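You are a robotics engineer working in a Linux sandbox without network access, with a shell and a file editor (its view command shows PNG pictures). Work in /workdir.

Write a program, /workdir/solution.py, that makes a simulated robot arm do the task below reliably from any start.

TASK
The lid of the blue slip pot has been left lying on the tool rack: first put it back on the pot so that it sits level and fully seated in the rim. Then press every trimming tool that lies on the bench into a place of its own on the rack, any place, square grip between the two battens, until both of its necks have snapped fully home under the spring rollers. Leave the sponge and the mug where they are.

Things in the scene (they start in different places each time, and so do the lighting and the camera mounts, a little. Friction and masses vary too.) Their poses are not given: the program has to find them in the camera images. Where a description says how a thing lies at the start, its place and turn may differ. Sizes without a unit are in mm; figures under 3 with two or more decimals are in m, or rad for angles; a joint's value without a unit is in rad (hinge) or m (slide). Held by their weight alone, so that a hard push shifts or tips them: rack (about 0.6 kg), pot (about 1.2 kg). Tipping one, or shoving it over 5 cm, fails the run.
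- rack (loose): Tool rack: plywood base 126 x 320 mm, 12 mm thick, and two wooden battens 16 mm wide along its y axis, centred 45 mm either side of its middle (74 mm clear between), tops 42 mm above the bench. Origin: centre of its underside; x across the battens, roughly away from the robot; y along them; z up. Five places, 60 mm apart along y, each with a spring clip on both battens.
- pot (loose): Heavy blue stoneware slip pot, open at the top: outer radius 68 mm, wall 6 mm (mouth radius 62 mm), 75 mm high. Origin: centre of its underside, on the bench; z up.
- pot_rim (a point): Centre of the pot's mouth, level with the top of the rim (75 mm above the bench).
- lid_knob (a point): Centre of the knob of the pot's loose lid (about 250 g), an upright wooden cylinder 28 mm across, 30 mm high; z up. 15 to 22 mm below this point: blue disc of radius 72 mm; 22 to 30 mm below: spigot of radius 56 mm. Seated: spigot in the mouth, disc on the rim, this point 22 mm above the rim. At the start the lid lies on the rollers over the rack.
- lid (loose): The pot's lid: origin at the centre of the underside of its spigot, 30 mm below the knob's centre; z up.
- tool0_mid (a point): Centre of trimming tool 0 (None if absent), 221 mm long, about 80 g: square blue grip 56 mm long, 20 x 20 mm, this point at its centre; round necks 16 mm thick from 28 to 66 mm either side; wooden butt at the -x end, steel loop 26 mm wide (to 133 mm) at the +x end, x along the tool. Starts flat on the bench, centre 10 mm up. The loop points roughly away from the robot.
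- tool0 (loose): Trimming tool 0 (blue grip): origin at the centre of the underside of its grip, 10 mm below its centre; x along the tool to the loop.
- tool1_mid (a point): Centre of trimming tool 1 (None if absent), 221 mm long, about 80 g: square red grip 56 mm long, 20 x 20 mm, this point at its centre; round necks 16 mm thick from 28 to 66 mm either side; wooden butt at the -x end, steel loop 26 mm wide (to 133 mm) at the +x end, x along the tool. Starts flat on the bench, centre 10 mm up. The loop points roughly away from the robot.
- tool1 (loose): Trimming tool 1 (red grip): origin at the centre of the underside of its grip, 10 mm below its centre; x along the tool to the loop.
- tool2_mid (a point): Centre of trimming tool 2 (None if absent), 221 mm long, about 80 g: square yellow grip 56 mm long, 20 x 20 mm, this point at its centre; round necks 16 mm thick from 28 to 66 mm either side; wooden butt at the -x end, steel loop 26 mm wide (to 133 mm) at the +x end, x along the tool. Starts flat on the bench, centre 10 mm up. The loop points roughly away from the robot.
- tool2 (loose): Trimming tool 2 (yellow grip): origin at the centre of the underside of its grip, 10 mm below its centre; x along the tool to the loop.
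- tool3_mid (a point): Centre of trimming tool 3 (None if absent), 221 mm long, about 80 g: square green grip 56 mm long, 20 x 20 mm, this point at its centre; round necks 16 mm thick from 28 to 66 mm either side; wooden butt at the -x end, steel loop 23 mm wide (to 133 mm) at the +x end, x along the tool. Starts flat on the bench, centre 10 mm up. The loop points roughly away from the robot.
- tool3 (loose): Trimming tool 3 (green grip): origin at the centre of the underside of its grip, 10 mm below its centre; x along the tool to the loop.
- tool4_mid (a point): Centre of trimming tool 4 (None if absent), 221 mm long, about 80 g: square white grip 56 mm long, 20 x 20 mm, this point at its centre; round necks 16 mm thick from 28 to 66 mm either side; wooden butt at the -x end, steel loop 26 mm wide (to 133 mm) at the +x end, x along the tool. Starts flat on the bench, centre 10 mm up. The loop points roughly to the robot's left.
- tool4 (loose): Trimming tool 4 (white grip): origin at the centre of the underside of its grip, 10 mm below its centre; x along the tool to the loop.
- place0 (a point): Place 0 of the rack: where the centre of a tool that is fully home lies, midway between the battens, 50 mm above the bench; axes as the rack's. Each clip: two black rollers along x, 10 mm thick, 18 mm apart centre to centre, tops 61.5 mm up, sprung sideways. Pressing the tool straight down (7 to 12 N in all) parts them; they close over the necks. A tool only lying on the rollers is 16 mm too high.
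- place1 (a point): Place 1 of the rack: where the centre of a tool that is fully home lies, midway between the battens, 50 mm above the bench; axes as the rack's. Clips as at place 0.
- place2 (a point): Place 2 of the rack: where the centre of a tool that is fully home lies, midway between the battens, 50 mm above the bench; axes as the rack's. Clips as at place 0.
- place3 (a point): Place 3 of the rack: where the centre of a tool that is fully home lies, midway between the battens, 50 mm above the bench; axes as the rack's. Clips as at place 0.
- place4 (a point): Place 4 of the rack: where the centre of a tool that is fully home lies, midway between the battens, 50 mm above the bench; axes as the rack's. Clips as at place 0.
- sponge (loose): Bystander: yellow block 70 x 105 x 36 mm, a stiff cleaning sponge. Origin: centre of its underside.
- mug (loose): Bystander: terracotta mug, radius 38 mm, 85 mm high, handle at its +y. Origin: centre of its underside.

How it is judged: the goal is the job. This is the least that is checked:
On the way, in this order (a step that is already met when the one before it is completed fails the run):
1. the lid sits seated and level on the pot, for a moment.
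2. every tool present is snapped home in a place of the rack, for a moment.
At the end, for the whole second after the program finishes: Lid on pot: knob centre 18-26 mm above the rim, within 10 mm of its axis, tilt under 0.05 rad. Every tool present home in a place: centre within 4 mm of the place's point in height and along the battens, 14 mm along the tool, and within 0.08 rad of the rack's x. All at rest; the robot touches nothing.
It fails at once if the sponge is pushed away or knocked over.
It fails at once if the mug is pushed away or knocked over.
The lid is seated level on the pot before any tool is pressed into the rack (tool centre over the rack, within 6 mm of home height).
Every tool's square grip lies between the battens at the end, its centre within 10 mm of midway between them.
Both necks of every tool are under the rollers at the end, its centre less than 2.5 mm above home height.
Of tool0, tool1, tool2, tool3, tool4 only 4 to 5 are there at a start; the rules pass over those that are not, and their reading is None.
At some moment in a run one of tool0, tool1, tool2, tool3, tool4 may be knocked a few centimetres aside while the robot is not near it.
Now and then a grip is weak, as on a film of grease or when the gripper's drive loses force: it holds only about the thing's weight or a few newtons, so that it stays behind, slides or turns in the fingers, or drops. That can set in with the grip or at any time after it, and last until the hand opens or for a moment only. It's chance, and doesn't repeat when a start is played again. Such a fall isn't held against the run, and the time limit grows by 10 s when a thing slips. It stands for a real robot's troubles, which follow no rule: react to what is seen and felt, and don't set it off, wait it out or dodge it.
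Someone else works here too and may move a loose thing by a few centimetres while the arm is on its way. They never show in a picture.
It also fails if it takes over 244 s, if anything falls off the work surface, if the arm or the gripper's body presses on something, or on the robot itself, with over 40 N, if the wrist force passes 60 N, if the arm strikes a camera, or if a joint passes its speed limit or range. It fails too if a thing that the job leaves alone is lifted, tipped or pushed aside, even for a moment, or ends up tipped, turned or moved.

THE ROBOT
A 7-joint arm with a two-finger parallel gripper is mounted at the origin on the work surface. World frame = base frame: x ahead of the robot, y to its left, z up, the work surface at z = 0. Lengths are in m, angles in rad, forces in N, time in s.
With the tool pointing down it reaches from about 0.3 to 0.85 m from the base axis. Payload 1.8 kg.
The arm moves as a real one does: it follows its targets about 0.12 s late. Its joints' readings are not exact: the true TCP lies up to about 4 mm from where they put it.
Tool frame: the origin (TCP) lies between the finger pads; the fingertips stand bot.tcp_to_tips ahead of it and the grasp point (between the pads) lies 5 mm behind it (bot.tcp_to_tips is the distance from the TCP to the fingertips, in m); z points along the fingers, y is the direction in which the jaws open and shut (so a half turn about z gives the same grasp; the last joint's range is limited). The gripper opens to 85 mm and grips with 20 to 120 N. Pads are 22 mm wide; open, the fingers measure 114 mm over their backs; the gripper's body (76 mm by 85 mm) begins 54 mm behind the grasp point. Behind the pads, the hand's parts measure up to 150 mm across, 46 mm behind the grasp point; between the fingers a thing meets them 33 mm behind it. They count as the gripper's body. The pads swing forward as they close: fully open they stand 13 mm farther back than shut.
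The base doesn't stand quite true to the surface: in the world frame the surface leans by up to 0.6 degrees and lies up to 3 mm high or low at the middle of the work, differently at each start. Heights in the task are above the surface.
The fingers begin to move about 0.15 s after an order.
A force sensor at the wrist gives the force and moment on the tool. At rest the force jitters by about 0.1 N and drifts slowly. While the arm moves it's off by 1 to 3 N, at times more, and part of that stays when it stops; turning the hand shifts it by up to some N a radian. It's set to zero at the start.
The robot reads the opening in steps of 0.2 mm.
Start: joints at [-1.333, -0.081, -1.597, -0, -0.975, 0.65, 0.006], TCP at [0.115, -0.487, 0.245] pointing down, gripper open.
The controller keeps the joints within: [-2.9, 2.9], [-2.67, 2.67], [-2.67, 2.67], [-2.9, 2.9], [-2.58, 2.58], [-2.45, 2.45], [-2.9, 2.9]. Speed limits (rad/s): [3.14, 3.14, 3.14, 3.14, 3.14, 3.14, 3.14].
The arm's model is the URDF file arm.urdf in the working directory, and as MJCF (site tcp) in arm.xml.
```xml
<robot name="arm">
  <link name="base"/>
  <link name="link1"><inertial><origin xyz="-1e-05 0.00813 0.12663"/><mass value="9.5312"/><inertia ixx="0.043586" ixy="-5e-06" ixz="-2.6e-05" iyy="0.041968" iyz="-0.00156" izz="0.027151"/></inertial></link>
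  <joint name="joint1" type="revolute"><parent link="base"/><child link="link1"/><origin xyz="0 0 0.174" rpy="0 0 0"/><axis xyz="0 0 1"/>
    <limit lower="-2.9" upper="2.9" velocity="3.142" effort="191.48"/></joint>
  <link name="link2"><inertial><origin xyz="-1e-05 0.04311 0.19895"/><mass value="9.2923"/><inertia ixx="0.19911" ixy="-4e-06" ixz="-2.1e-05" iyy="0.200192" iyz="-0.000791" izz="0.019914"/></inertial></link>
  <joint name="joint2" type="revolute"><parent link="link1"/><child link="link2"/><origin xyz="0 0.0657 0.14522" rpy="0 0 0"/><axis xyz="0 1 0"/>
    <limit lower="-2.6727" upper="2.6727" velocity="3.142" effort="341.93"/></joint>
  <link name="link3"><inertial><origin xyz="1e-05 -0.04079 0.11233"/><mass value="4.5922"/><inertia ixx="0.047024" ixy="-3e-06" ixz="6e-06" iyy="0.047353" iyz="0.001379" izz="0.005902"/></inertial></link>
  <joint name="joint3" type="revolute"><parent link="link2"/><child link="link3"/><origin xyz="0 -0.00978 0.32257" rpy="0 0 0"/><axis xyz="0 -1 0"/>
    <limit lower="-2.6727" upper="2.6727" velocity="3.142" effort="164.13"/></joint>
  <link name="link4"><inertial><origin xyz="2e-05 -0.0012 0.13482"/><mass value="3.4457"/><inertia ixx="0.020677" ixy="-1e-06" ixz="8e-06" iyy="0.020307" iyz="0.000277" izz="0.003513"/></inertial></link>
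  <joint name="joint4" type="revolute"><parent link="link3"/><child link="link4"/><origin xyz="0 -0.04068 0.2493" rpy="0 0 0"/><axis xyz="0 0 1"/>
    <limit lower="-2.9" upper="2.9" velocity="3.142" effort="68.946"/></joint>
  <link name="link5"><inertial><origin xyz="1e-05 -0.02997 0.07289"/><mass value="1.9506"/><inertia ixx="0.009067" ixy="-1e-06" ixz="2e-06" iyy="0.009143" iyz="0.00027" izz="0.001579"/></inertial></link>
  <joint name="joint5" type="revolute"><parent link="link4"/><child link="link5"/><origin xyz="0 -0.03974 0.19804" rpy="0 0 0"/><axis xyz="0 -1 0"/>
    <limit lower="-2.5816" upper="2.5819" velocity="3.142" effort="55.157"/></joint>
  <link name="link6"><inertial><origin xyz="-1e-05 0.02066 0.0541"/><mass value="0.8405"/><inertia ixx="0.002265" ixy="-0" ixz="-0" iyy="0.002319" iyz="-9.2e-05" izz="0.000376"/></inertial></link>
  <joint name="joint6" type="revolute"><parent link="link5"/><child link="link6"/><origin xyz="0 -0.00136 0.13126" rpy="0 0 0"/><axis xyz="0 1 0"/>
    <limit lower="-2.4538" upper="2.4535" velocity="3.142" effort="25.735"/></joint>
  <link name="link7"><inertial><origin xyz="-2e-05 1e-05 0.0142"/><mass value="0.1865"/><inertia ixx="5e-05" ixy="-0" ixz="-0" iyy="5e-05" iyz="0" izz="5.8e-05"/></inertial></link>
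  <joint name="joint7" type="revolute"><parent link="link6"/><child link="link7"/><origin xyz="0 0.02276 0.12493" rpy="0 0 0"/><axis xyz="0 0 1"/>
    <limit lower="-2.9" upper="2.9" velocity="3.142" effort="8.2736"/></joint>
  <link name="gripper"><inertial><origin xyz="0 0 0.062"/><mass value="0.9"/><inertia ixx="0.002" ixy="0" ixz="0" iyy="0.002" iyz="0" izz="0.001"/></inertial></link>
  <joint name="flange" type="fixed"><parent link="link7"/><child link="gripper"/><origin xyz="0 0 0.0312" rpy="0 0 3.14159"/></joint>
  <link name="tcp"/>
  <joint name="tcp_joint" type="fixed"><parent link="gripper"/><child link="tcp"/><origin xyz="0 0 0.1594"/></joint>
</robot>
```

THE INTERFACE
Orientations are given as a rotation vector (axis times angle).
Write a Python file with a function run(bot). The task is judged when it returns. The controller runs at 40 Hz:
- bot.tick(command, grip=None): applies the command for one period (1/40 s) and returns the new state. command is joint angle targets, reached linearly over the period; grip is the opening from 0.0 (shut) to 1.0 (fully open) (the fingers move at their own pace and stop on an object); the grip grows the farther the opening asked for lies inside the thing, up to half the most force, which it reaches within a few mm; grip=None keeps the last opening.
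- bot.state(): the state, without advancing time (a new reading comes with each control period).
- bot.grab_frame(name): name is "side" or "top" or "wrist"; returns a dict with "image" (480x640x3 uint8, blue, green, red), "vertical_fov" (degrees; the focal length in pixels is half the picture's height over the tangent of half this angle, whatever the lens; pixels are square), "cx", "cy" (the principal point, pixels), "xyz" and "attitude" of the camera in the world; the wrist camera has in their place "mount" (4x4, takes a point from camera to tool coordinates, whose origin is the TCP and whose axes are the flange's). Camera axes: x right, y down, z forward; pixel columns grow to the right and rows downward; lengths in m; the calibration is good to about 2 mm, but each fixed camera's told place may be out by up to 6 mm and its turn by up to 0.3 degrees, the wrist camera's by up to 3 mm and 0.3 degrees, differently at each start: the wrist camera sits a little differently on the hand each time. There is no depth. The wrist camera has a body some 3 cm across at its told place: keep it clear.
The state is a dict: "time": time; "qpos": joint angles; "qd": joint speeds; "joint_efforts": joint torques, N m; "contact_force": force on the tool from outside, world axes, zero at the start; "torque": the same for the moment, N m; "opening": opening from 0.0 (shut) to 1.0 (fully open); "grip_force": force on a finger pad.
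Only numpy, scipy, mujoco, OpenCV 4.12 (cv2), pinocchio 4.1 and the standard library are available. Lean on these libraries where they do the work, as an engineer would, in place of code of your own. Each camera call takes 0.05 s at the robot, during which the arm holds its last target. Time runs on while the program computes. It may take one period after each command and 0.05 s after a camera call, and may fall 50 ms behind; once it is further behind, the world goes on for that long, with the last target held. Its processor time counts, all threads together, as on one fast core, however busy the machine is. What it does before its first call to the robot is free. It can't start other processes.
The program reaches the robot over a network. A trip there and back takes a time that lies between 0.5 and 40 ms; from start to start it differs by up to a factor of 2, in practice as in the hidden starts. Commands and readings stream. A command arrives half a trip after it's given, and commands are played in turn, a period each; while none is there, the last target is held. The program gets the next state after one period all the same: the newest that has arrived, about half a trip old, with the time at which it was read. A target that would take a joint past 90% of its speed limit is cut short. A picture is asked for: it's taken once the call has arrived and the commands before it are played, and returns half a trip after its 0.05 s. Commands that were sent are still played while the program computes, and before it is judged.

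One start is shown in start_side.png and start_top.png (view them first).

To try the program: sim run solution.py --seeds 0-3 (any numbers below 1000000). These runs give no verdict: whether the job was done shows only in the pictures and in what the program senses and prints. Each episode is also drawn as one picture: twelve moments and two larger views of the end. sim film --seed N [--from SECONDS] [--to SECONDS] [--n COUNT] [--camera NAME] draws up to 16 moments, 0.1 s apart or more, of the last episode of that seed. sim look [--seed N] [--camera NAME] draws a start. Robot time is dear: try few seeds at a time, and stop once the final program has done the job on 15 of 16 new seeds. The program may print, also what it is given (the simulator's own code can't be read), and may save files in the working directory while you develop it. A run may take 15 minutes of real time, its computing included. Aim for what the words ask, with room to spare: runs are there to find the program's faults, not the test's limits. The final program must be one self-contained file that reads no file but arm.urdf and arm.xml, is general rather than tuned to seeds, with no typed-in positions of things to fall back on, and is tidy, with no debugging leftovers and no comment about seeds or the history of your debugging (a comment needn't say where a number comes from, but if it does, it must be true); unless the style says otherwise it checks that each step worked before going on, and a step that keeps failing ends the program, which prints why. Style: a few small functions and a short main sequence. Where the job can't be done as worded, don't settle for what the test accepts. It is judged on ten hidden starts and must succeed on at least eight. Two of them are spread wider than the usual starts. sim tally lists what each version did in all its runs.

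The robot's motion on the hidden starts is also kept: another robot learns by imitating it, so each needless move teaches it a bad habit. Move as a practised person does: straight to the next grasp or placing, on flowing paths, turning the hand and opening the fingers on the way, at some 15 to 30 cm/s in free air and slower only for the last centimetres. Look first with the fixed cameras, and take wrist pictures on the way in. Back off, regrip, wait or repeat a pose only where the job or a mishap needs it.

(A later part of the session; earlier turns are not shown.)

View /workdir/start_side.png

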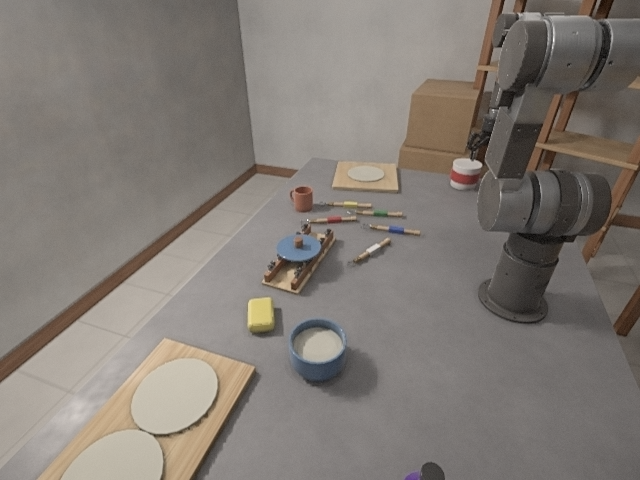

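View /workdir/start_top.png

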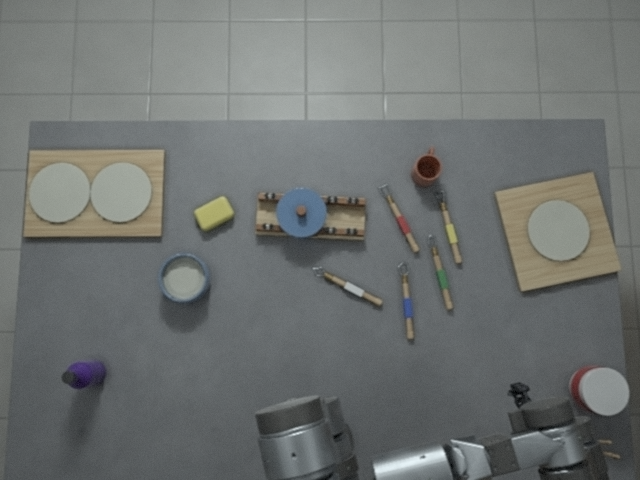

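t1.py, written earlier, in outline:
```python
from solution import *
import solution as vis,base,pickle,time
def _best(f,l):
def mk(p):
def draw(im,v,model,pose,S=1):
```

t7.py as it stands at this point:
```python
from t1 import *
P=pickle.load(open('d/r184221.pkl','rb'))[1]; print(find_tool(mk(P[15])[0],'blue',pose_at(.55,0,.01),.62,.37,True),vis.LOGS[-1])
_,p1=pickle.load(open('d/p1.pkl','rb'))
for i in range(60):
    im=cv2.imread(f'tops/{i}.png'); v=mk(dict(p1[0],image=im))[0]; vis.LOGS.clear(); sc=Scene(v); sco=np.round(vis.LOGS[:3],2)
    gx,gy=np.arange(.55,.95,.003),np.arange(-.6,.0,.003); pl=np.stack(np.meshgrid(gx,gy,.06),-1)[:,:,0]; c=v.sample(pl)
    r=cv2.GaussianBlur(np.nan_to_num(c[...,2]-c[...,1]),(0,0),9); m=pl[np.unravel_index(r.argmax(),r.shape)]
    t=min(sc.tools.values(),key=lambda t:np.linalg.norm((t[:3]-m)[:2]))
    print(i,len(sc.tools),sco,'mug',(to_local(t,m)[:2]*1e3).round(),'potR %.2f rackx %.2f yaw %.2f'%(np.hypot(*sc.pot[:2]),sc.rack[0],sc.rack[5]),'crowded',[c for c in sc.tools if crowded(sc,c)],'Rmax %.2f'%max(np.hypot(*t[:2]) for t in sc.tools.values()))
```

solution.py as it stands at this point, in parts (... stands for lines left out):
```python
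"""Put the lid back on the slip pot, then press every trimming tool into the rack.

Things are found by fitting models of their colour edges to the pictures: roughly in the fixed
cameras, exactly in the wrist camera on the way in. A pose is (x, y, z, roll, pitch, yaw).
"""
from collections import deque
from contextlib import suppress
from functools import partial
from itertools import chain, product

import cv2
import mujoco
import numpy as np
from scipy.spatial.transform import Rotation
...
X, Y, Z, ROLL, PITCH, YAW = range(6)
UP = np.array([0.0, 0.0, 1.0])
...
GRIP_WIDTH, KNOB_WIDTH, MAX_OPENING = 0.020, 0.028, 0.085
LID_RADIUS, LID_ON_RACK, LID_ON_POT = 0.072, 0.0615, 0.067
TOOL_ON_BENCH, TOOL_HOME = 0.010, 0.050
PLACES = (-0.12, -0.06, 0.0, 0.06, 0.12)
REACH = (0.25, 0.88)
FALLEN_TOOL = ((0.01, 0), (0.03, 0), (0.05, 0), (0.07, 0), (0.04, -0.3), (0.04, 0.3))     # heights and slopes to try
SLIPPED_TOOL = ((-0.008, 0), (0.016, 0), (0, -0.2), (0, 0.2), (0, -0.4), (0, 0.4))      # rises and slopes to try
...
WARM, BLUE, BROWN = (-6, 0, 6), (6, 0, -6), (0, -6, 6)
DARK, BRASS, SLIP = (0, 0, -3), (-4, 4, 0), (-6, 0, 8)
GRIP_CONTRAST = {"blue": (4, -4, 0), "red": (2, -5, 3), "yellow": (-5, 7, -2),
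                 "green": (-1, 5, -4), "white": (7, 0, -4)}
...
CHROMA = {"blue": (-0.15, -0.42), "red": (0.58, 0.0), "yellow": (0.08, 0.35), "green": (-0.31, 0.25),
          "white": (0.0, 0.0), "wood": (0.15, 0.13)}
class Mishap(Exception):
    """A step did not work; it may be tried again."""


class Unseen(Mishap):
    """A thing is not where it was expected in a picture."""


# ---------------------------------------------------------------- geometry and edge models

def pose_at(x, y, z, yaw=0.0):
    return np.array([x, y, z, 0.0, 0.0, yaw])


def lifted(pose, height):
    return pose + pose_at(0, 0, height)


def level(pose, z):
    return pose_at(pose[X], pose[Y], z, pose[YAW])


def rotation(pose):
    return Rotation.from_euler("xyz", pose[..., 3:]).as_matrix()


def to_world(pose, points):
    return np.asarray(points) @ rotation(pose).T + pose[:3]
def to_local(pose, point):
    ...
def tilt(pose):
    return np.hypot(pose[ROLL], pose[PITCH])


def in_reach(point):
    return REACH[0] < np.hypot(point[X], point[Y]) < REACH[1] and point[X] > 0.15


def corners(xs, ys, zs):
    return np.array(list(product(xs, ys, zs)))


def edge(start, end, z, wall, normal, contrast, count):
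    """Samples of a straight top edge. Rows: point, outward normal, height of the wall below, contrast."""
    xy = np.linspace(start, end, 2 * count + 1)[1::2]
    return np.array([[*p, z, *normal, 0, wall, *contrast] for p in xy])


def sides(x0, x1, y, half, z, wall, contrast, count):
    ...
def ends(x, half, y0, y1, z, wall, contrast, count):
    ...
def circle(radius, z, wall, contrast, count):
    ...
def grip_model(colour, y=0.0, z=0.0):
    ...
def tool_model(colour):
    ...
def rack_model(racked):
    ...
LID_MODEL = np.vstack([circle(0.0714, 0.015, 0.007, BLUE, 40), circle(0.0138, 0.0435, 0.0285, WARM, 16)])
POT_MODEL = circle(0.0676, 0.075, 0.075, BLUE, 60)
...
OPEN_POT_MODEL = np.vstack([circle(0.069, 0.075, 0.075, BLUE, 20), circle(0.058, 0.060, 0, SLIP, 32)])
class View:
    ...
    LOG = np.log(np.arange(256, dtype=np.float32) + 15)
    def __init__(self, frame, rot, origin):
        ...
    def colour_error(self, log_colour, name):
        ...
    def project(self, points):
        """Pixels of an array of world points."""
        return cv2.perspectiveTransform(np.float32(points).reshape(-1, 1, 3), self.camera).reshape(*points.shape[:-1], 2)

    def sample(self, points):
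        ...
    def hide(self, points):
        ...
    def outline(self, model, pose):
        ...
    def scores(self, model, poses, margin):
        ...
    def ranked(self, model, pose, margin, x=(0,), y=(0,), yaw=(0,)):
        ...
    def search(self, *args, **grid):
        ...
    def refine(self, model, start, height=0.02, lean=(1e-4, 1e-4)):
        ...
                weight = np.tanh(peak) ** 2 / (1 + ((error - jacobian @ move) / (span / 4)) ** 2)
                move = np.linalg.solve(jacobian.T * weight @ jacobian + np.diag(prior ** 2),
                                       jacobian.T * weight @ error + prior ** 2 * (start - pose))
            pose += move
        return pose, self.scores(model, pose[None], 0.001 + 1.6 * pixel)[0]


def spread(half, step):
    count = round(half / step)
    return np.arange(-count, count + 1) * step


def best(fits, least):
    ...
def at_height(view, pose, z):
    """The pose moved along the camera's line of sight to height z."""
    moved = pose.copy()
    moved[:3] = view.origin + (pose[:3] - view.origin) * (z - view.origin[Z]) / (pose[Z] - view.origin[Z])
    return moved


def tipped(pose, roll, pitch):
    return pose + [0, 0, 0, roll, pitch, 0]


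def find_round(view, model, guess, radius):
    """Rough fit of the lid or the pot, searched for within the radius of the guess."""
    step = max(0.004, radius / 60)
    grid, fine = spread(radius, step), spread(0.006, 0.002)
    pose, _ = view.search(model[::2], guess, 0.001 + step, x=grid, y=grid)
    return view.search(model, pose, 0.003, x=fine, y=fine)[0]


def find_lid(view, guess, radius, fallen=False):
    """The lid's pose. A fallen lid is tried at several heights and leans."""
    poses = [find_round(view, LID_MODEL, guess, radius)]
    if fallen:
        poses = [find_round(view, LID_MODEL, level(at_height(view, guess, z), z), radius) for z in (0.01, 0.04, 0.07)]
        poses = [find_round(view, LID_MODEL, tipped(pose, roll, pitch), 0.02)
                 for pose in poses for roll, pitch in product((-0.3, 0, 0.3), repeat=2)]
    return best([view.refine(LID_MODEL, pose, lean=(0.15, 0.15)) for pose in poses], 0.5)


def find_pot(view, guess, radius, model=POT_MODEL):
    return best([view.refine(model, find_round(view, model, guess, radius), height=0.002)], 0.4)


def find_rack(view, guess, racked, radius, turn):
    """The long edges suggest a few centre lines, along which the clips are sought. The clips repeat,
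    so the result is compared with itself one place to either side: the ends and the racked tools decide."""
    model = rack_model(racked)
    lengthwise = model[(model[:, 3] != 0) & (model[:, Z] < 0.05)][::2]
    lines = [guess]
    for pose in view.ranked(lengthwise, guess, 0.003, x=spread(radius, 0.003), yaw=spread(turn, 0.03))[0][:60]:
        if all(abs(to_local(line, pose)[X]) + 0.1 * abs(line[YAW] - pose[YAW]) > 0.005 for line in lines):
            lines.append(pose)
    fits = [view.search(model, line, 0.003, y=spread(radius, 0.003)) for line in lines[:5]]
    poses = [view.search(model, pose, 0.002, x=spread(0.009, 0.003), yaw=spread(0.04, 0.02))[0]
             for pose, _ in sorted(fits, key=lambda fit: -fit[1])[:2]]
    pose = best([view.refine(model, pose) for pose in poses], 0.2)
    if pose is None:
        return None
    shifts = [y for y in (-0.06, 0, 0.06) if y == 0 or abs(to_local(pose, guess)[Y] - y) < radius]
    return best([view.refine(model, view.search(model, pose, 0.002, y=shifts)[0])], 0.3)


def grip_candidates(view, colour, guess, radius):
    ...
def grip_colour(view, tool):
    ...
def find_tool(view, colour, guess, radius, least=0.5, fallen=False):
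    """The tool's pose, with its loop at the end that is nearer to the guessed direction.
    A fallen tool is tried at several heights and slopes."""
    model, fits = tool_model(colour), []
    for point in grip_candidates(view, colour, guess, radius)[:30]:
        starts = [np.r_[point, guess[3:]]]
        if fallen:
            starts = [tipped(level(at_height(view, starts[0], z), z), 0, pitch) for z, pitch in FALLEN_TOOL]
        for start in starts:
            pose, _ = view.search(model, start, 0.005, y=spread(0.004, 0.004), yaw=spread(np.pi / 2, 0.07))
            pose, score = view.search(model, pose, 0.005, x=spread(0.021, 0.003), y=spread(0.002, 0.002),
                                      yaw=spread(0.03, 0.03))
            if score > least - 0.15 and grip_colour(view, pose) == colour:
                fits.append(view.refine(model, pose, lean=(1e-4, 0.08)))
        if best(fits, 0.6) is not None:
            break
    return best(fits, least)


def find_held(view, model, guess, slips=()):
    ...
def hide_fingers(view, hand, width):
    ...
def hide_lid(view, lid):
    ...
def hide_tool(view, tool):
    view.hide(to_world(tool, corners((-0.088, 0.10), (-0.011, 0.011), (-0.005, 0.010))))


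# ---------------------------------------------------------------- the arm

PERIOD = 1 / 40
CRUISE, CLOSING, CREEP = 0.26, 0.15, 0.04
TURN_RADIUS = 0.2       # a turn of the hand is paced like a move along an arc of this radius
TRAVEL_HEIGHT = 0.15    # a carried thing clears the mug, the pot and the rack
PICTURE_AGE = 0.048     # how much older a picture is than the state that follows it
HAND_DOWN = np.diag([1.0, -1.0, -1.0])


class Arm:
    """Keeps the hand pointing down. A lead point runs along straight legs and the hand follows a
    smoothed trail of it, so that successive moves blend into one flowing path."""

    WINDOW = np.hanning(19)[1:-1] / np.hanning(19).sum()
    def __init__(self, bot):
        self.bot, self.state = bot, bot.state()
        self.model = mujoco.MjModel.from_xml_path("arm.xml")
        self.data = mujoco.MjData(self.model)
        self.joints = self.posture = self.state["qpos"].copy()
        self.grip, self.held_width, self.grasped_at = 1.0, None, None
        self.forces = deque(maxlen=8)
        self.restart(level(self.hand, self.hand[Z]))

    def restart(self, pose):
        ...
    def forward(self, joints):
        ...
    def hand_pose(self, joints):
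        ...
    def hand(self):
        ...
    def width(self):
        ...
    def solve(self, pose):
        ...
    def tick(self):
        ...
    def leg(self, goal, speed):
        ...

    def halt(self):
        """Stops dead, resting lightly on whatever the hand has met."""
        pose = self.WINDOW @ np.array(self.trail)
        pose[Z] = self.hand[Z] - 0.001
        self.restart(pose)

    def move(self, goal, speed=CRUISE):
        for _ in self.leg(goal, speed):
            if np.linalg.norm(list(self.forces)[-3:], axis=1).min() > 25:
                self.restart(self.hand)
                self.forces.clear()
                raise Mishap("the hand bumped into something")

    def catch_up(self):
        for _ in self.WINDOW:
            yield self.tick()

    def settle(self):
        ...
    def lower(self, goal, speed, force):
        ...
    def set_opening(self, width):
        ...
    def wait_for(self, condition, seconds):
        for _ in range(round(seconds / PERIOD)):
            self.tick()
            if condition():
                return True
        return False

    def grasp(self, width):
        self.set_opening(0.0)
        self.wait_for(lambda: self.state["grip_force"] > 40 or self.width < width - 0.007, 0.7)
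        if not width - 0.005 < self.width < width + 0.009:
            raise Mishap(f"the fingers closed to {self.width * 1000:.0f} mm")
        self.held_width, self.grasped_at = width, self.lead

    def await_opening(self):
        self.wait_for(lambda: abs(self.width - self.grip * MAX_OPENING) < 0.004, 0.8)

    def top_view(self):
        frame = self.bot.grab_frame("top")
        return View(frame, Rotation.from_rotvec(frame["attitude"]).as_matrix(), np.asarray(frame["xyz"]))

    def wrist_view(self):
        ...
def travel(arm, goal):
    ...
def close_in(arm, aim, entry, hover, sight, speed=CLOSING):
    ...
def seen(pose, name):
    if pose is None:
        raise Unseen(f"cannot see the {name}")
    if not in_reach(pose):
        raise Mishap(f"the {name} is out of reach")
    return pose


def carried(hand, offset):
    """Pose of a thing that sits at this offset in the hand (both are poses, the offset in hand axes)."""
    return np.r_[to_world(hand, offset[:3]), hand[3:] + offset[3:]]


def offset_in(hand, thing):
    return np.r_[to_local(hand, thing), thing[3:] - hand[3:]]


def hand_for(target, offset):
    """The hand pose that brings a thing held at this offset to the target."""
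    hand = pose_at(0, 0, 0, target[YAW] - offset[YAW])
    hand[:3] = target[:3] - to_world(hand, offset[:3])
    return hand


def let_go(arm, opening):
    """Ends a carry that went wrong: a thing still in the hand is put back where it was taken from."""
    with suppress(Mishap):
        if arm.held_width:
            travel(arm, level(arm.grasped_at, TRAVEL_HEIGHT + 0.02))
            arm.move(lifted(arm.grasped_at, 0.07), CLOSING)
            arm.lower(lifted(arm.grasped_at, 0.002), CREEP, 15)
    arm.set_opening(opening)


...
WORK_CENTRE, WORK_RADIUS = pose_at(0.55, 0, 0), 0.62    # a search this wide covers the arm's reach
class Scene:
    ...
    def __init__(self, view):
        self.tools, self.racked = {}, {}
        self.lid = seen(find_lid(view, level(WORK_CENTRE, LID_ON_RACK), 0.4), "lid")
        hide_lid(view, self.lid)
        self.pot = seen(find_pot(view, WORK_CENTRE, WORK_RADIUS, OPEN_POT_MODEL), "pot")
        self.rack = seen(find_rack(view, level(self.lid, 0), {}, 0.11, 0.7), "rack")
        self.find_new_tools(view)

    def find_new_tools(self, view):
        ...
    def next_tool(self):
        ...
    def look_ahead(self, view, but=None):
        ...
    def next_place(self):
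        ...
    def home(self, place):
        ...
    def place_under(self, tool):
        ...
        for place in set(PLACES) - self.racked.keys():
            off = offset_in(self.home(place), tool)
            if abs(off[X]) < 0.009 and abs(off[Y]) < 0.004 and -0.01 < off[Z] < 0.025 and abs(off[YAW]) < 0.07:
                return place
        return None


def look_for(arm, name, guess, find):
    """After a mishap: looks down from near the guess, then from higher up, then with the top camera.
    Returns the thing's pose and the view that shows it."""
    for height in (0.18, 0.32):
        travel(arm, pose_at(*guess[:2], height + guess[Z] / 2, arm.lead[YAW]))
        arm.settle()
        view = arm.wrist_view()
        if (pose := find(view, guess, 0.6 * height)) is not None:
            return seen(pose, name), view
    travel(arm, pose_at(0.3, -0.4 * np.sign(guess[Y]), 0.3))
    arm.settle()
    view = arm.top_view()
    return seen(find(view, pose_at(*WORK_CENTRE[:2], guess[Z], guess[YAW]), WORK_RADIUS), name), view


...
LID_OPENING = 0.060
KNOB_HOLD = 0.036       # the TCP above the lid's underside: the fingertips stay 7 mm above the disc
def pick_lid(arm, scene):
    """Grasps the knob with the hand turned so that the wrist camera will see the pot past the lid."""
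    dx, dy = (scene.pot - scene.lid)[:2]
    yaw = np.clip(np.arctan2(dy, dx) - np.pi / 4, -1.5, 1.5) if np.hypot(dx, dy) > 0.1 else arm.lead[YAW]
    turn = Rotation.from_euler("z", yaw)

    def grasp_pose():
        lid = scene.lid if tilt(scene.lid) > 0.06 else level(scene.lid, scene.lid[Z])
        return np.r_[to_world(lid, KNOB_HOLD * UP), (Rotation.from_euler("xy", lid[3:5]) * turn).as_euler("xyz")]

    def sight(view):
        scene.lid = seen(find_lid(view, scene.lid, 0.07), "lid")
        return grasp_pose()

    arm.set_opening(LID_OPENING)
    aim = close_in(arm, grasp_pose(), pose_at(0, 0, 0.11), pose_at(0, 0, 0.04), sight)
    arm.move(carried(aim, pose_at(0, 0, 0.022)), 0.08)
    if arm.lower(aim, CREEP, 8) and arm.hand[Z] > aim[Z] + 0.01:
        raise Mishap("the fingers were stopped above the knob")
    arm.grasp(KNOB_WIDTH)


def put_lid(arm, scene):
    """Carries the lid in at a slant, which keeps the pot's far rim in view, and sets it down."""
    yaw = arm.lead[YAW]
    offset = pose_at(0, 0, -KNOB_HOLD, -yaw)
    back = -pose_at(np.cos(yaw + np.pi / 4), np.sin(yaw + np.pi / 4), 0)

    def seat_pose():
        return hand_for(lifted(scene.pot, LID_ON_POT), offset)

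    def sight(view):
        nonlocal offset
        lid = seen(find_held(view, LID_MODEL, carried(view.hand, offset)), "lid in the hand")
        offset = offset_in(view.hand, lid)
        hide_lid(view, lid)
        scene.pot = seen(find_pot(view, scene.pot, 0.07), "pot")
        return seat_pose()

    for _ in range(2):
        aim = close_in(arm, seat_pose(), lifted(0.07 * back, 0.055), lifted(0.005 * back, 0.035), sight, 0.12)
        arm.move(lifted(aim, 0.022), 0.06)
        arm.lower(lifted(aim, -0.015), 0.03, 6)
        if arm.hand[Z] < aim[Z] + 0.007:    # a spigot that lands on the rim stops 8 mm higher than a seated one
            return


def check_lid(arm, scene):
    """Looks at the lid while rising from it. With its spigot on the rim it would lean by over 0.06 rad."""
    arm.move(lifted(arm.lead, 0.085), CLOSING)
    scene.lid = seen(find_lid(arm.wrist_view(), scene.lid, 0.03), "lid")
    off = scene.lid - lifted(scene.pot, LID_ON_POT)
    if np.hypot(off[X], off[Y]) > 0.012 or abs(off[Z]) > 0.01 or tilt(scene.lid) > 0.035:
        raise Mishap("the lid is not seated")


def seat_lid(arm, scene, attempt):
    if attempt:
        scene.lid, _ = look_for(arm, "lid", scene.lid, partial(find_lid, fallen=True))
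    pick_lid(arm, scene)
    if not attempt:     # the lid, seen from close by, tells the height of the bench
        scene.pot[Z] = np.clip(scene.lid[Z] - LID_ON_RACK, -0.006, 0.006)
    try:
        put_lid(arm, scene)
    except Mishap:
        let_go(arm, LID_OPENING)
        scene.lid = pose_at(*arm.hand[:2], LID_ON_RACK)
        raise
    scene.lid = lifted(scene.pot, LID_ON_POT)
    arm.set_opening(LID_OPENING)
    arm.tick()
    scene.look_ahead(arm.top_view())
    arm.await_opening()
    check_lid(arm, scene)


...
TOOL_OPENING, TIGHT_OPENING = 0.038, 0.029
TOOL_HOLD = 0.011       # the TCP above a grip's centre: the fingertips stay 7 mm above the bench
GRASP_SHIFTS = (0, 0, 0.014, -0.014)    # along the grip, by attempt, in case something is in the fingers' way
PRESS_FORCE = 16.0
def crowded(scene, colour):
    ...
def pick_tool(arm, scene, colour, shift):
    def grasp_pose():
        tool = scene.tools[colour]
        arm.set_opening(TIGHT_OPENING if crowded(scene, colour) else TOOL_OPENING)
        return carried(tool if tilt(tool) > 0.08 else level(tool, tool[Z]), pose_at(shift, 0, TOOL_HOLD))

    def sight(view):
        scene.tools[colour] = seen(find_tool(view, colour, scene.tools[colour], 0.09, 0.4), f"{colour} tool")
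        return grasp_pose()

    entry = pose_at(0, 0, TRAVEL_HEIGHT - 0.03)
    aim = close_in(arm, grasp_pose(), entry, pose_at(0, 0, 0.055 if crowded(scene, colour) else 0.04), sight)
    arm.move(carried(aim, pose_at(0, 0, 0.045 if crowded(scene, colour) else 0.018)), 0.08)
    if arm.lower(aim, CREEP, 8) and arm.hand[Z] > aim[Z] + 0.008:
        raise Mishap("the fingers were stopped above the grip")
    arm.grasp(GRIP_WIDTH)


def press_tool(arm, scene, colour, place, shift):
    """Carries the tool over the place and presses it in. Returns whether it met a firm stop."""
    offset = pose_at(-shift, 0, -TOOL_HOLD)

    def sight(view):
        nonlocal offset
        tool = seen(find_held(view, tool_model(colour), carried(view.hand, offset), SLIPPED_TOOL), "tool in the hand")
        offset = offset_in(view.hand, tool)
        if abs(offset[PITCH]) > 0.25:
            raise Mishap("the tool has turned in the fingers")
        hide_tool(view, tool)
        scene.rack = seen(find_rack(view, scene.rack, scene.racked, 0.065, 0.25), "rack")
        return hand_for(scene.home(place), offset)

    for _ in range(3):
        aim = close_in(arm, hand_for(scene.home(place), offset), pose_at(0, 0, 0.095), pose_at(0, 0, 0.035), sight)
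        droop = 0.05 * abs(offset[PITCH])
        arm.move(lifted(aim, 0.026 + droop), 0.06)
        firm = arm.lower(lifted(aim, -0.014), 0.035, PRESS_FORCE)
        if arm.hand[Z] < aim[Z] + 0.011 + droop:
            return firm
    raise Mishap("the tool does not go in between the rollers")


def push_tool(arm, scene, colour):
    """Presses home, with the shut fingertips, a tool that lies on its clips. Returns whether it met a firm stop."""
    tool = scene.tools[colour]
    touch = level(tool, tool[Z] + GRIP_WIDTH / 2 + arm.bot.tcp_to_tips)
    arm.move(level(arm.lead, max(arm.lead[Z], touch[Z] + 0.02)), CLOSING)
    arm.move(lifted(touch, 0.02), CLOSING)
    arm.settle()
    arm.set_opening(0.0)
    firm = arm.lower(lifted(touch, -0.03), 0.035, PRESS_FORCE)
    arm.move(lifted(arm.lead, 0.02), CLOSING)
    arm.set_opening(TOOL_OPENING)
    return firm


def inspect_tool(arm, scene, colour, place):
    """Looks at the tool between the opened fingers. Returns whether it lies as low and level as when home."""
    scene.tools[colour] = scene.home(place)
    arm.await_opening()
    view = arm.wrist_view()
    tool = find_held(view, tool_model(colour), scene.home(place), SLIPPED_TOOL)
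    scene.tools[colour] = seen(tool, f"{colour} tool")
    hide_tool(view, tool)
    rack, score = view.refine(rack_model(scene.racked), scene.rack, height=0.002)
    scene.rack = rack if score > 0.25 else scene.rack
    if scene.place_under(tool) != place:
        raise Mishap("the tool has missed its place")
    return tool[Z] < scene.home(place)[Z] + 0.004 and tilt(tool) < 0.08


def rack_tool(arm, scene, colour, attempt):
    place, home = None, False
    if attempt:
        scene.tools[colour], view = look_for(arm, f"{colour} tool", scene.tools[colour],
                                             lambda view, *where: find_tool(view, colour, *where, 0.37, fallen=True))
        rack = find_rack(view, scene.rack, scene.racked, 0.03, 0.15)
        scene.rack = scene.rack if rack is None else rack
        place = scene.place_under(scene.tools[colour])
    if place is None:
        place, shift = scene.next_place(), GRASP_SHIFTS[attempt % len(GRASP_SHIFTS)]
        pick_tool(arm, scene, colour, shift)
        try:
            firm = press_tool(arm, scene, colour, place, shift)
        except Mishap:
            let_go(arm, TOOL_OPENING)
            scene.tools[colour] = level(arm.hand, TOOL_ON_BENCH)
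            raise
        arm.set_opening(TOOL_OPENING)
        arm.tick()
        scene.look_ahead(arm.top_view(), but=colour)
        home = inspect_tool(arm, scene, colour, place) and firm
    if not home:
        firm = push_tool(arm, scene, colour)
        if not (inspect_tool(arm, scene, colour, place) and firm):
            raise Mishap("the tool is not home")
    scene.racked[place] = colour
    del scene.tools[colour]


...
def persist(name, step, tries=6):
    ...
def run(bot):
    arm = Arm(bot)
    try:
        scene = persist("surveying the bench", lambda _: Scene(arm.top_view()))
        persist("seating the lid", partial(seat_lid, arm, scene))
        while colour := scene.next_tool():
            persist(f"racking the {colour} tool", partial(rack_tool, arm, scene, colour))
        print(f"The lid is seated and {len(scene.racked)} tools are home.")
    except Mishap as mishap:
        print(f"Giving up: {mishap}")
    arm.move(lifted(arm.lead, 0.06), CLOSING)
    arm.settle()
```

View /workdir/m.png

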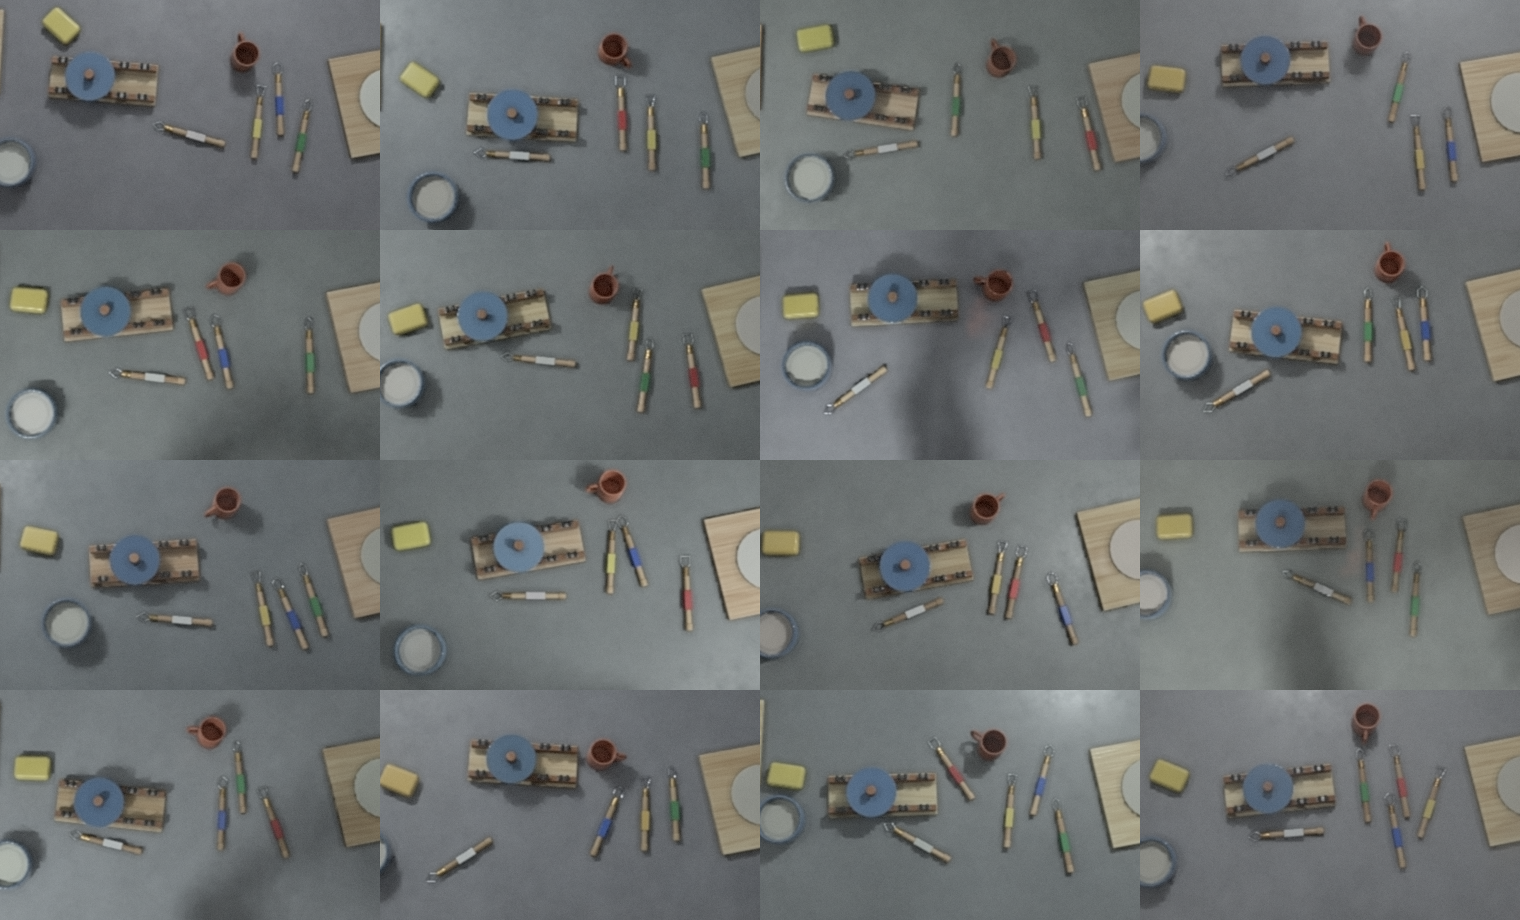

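```bash
cd /workdir; python - <<'E'
s=open('solution.py').read()
def rep(a,b):
    global s
    assert a in s,a
    s=s.replace(a,b)
def between(a,b,new):
    global s
    i=s.index(a); j=s.index(b,i) if b else len(s); old=s[i:j]; s=s[:i]+new+s[j:]; return old
rep("roughly in the fixed\ncameras, exactly in the wrist camera on the way in. A pose is (x, y, z, roll, pitch, yaw).","roughly in the top\ncamera, exactly in the wrist camera on the way in. A pose is (x, y, z, roll, pitch, yaw), in m and rad.")
geo=between("def carried(","def let_go","")
tip=between("def tipped(","def find_round","")
spr=between("def spread(","def best(","")
rep("def rotation(",tip+"def rotation(")
rep("def tilt(",geo+"def tilt(")
rep("def corners(",spr+"def corners(")
rep("def carried(hand, offset):\n    \"\"\"Pose of a thing that sits at this offset in the hand (both are poses, the offset in hand axes).\"\"\"\n    return np.r_[to_world(hand, offset[:3]), hand[3:] + offset[3:]]","def carried(carrier, offset):\n    \"\"\"Pose of a thing at this offset in the carrier's axes. Angles simply add, as leans are small.\"\"\"\n    return np.r_[to_world(carrier, offset[:3]), carrier[3:] + offset[3:]]")
rep("def offset_in(hand, thing):\n    return np.r_[to_local(hand, thing), thing[3:] - hand[3:]]","def offset_in(carrier, thing):\n    return np.r_[to_local(carrier, thing), thing[3:] - carrier[3:]]")
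rep("def edge(start","\n# ---------------------------------------------------------------- edge models\n\ndef edge(start".lstrip("\n"))
rep("geometry and edge models","geometry")
rep("""        return cv2.perspectiveTransform(np.float32(points).reshape(-1, 1, 3), self.camera).reshape(*points.shape[:-1], 2)""","""        pixels = cv2.perspectiveTransform(np.float32(points).reshape(-1, 1, 3), self.camera)
        return pixels.reshape(*points.shape[:-1], 2)""")
rep("def find_rack(view, guess, racked, radius, turn):","def find_rack(view, guess, racked, radius, turn, least=0.3):")
rep("y=shifts)[0])], 0.3)","y=shifts)[0])], least)")
rep("{}, 0.11, 0.7)","{}, 0.11, 0.7, least=0.22)")
rep("0.09, 0.4), f","0.09, least=0.4), f")
between("    poses = [find_round(view, LID_MODEL, guess, radius)]","    return best([view.refine(LID","""    if fallen:
        flat = [find_round(view, LID_MODEL, level(at_height(view, guess, z), z), radius) for z in (0.01, 0.04, 0.07)]
        poses = [find_round(view, LID_MODEL, tipped(pose, roll, pitch), 0.02)
                 for pose in flat for roll, pitch in product((-0.3, 0, 0.3), repeat=2)]
    else:
        poses = [find_round(view, LID_MODEL, guess, radius)]
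""")
between("    def move(","                self.restart(self.hand)",'''    def move(self, goal, speed=CRUISE):
        """Leads the hand to the goal; returns while the hand is still on its way."""
        rising = goal[Z] > self.lead[Z] + 0.01 and np.allclose(goal[:2], self.lead[:2])
        for _ in self.leg(goal, speed):
            if not rising and np.linalg.norm(list(self.forces)[-3:], axis=1).min() > BUMP_FORCE:
''')
rep("HAND_DOWN =","BUMP_FORCE = 25.0\nHAND_DOWN =")
rep("CRUISE, CLOSING, CREEP = 0.26, 0.15, 0.04","CRUISE, CLOSING, CREEP = 0.26, 0.15, 0.04       # m/s: in free air, coming in, and where contact may come")
between("    def grasp(","        self.held_width, self.grasped_at",'''    def grasp(self, width):
        opening = self.grip * MAX_OPENING
        self.set_opening(0.0)
        self.wait_for(lambda: self.state["grip_force"] > 40 or self.width < width - 0.007, 0.7)
        if not width - 0.005 < (closed := self.width) < width + 0.009:
            self.set_opening(opening)
            self.await_opening()
            raise Mishap(f"the fingers closed to {closed * 1000:.0f} mm")
''')
rep("def let_go(",'''def take(arm, aim, clearance, width):
    """Creeps down the last stretch along the fingers' direction and grasps."""
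    arm.move(carried(aim, pose_at(0, 0, clearance)), 0.08)
    if arm.lower(aim, CREEP, 8):
        if arm.hand[Z] > aim[Z] + 0.009:
            raise Mishap("something is in the fingers' way")
        arm.move(lifted(arm.lead, 0.003), CREEP)    # the pads swing forward as they close
    arm.grasp(width)


def let_go(''')
between("    arm.move(carried(aim, pose_at(0, 0, 0.022)), 0.08)","\n\ndef put_lid","    take(arm, aim, 0.022, KNOB_WIDTH)\n")
between("    arm.move(carried(aim, pose_at(0, 0, 0.045 if","\n\ndef press_tool","    take(arm, aim, 0.045 if crowded(scene, colour) else 0.018, GRIP_WIDTH)\n")
rep("aim[Z] + 0.007:    #","aim[Z] + 0.006:    #")
rep("abs(off[Z]) > 0.01 or","abs(off[Z]) > 0.012 or")
between("def rack_tool","    if not home:",'''def find_again(arm, scene, colour):
    """After a mishap: finds the tool and the rack anew. Returns the place whose clips the tool lies on, if any."""
    scene.tools[colour], view = look_for(arm, f"{colour} tool", scene.tools[colour],
                                         lambda view, *where: find_tool(view, colour, *where, least=0.37, fallen=True))
    if (rack := find_rack(view, scene.rack, scene.racked, 0.03, 0.15)) is not None:
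        scene.rack = rack
    return scene.place_under(scene.tools[colour])


def rack_tool(arm, scene, colour, attempt):
    place, home = find_again(arm, scene, colour) if attempt else None, False
    if place is None:
        place, shift = scene.next_place(), GRASP_SHIFTS[attempt % len(GRASP_SHIFTS)]
        pick_tool(arm, scene, colour, shift)
        try:
            firm = press_tool(arm, scene, colour, place, shift)
        except Mishap:
            let_go(arm, TOOL_OPENING)
            scene.tools[colour] = level(arm.hand, TOOL_ON_BENCH)
            raise
        release(arm, scene, TOOL_OPENING, colour)
        home = inspect_tool(arm, scene, colour, place) and firm
''')
rep("""    arm.set_opening(LID_OPENING)
    arm.tick()
    scene.look_ahead(arm.top_view())
    arm.await_opening()
""","    release(arm, scene, LID_OPENING)\n")
rep("def look_for(",'''def release(arm, scene, opening, colour=None):
    """Opens the fingers and meanwhile checks on the other tools with the top camera."""
    arm.set_opening(opening)
    arm.tick()
    scene.look_ahead(arm.top_view(), but=colour)
    arm.await_opening()


def look_for(''')
rep("""    scene.tools[colour] = scene.home(place)
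    arm.await_opening()
""","    scene.tools[colour] = scene.home(place)\n")
rep("""    arm.set_opening(TOOL_OPENING)
    return firm""","""    arm.set_opening(TOOL_OPENING)
    arm.await_opening()
    return firm""")
rep("""        print(f"The lid is seated and""","""        if len(scene.racked) < 4:
            raise Mishap(f"only {len(scene.racked)} tools were found")
        print(f"The lid is seated and""")
open('solution.py','w').write(s)
E
awk 'length>120{print FNR}' solution.py
cat > t8.py <<'E'
from t1 import *
_,p1=pickle.load(open('d/p1.pkl','rb')); R=[]
for i in range(60):
    v=mk(dict(p1[0],image=cv2.imread(f'tops/{i}.png')))[0]; sc=Scene(v)
    gx,gy=np.arange(.55,.95,.003),np.arange(-.6,.0,.003); pl=np.stack(np.meshgrid(gx,gy,.06),-1)[:,:,0]; c=v.sample(pl)
    r=cv2.GaussianBlur(np.nan_to_num(c[...,2]-c[...,1]),(0,0),9); m=pl[np.unravel_index(r.argmax(),r.shape)]
    l=to_local(sc.home(-.12),m); R.append((round(float(np.hypot(l[0]-np.clip(l[0],-.088,.133),l[1]))*1e3),i,(l[:2]*1e3).round().tolist()))
print(sorted(R)[:8])
E
OMP_NUM_THREADS=1 python t8.py
cat solution.py dev_tail.py > dev.py; sim run dev.py --seeds 38 > o.txt;  sim run dev.py --seeds 59 >> o.txt; sim run dev.py --seeds 19 >> o.txt; grep  "seed\|peaks\|stop=True\|:\|find_lid\|home\|saved" o.txt | cut -c1-190
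```

```text
[(55, 11, [168.0, -43.0]), (70, 17, [141.0, -70.0]), (78, 51, [133.0, -78.0]), (79, 23, [143.0, -79.0]), (84, 10, [153.0, -81.0]), (91, 1, [185.0, -75.0]), (92, 31, [128.0, -92.0]), (95, 13, [94.0, -95.0])]
seed 38: ran (53.78 s, 0.22 s of it while the program computed)
  peaks (forces smoothed over 0.04 s; joint_speed as a share of its limit): {'wrist_N': 26.01, 'joint_speed': 0.44}; upsets: ['pot was moved 34 mm at 4.0 s']
  printed:
      0.00 find_lid F0 [568.1, 127.9, 61.7, 0.006, 0.0, 0.0] s=0.84  
      3.67 find_lid w1 [568.9, 123.2, 60.7, -0.001, -0.002, 0.0] s=0.88  
      9.68   lower stop=True z=100.5 goal=86.1 xyerr=[0.2 0.1]
     10.65 find_lid w6 [491.8, 352.8, 66.4, -0.001, -0.005, 0.0] s=0.87  
     17.72   lower stop=True z=59.2 goal=47.8 xyerr=[-0.6 -0.1]
     25.44   lower stop=True z=56.9 goal=44.7 xyerr=[-0.5 -0.2]
     33.88   lower stop=True z=58.7 goal=46.2 xyerr=[-0.6 -0. ]
     42.36   lower stop=True z=60.1 goal=46.3 xyerr=[-0.7 -0. ]
     51.29   lower stop=True z=56.7 goal=44.8 xyerr=[-0.6 -0.2]
    The lid is seated and 5 tools are home.
    saved d/r188993.pkl
seed 38 drawn, picture: /workdir/pics/film_17_38.png
seed 59: ran (44.37 s, 0.22 s of it while the program computed)
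  peaks (forces smoothed over 0.04 s; joint_speed as a share of its limit): {'wrist_N': 23.34, 'joint_speed': 0.39}; upsets: ['pot was moved 15 mm at 7.4 s', 'tool3 knocked at 31.1 s']
  printed:
      0.00 find_lid F0 [680.8, 31.7, 61.9, -0.007, 0.004, 0.0] s=0.83  
      3.70 find_lid w1 [684.6, 38.7, 61.4, -0.008, -0.001, 0.0] s=0.88  
      9.33   lower stop=True z=100.2 goal=87.8 xyerr=[0.6 0.3]
     10.30 find_lid w4 [406.8, 430.4, 66.4, -0.007, -0.005, -0.0] s=0.84  
     17.62   lower stop=True z=58.6 goal=45.3 xyerr=[0.1 0.2]
     25.54   lower stop=True z=57.1 goal=43.9 xyerr=[-0.6 -0.2]
     33.73   lower stop=True z=59.6 goal=46.4 xyerr=[-0.6  0.1]
     41.88   lower stop=True z=58.5 goal=45.8 xyerr=[-0.7  0.2]
    The lid is seated and 4 tools are home.
    saved d/r190253.pkl
seed 59 drawn, picture: /workdir/pics/film_18_59.png
seed 19: ran (45.57 s, 0.3 s of it while the program computed)
  peaks (forces smoothed over 0.04 s; joint_speed as a share of its limit): {'wrist_N': 24.82, 'joint_speed': 0.38}; upsets: ['tool4 knocked at 11.0 s']
  printed:
      0.00 find_lid F0 [545.4, -4.7, 61.7, 0.005, -0.004, 0.0] s=0.84  
      3.21 find_lid w1 [544.0, -12.2, 60.8, 0.005, -0.01, 0.0] s=0.86  
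    seating the lid: it slipped out of the fingers
      6.28 find_lid w2 [539.2, -12.2, 62.2, 0.005, -0.016, 0.0] s=0.88  
      6.94 find_lid w3 [539.5, -12.1, 60.6, 0.005, -0.01, 0.0] s=0.87  
     12.30   lower stop=True z=104.3 goal=86.4 xyerr=[0.  0.2]
     13.26 find_lid w6 [467.7, 437.5, 70.9, 0.018, -0.013, 0.0] s=0.85  
     20.75   lower stop=True z=58.0 goal=45.9 xyerr=[-0.5 -0. ]
     28.03   lower stop=True z=59.8 goal=47.4 xyerr=[-0.5  0.1]
     35.54   lower stop=True z=62.3 goal=50.7 xyerr=[-0.4  0.2]
     43.07   lower stop=True z=54.8 goal=43.5 xyerr=[-0.6  0.1]
    The lid is seated and 4 tools are home.
    saved d/r191702.pkl
seed 19 drawn, picture: /workdir/pics/film_19_19.png
```

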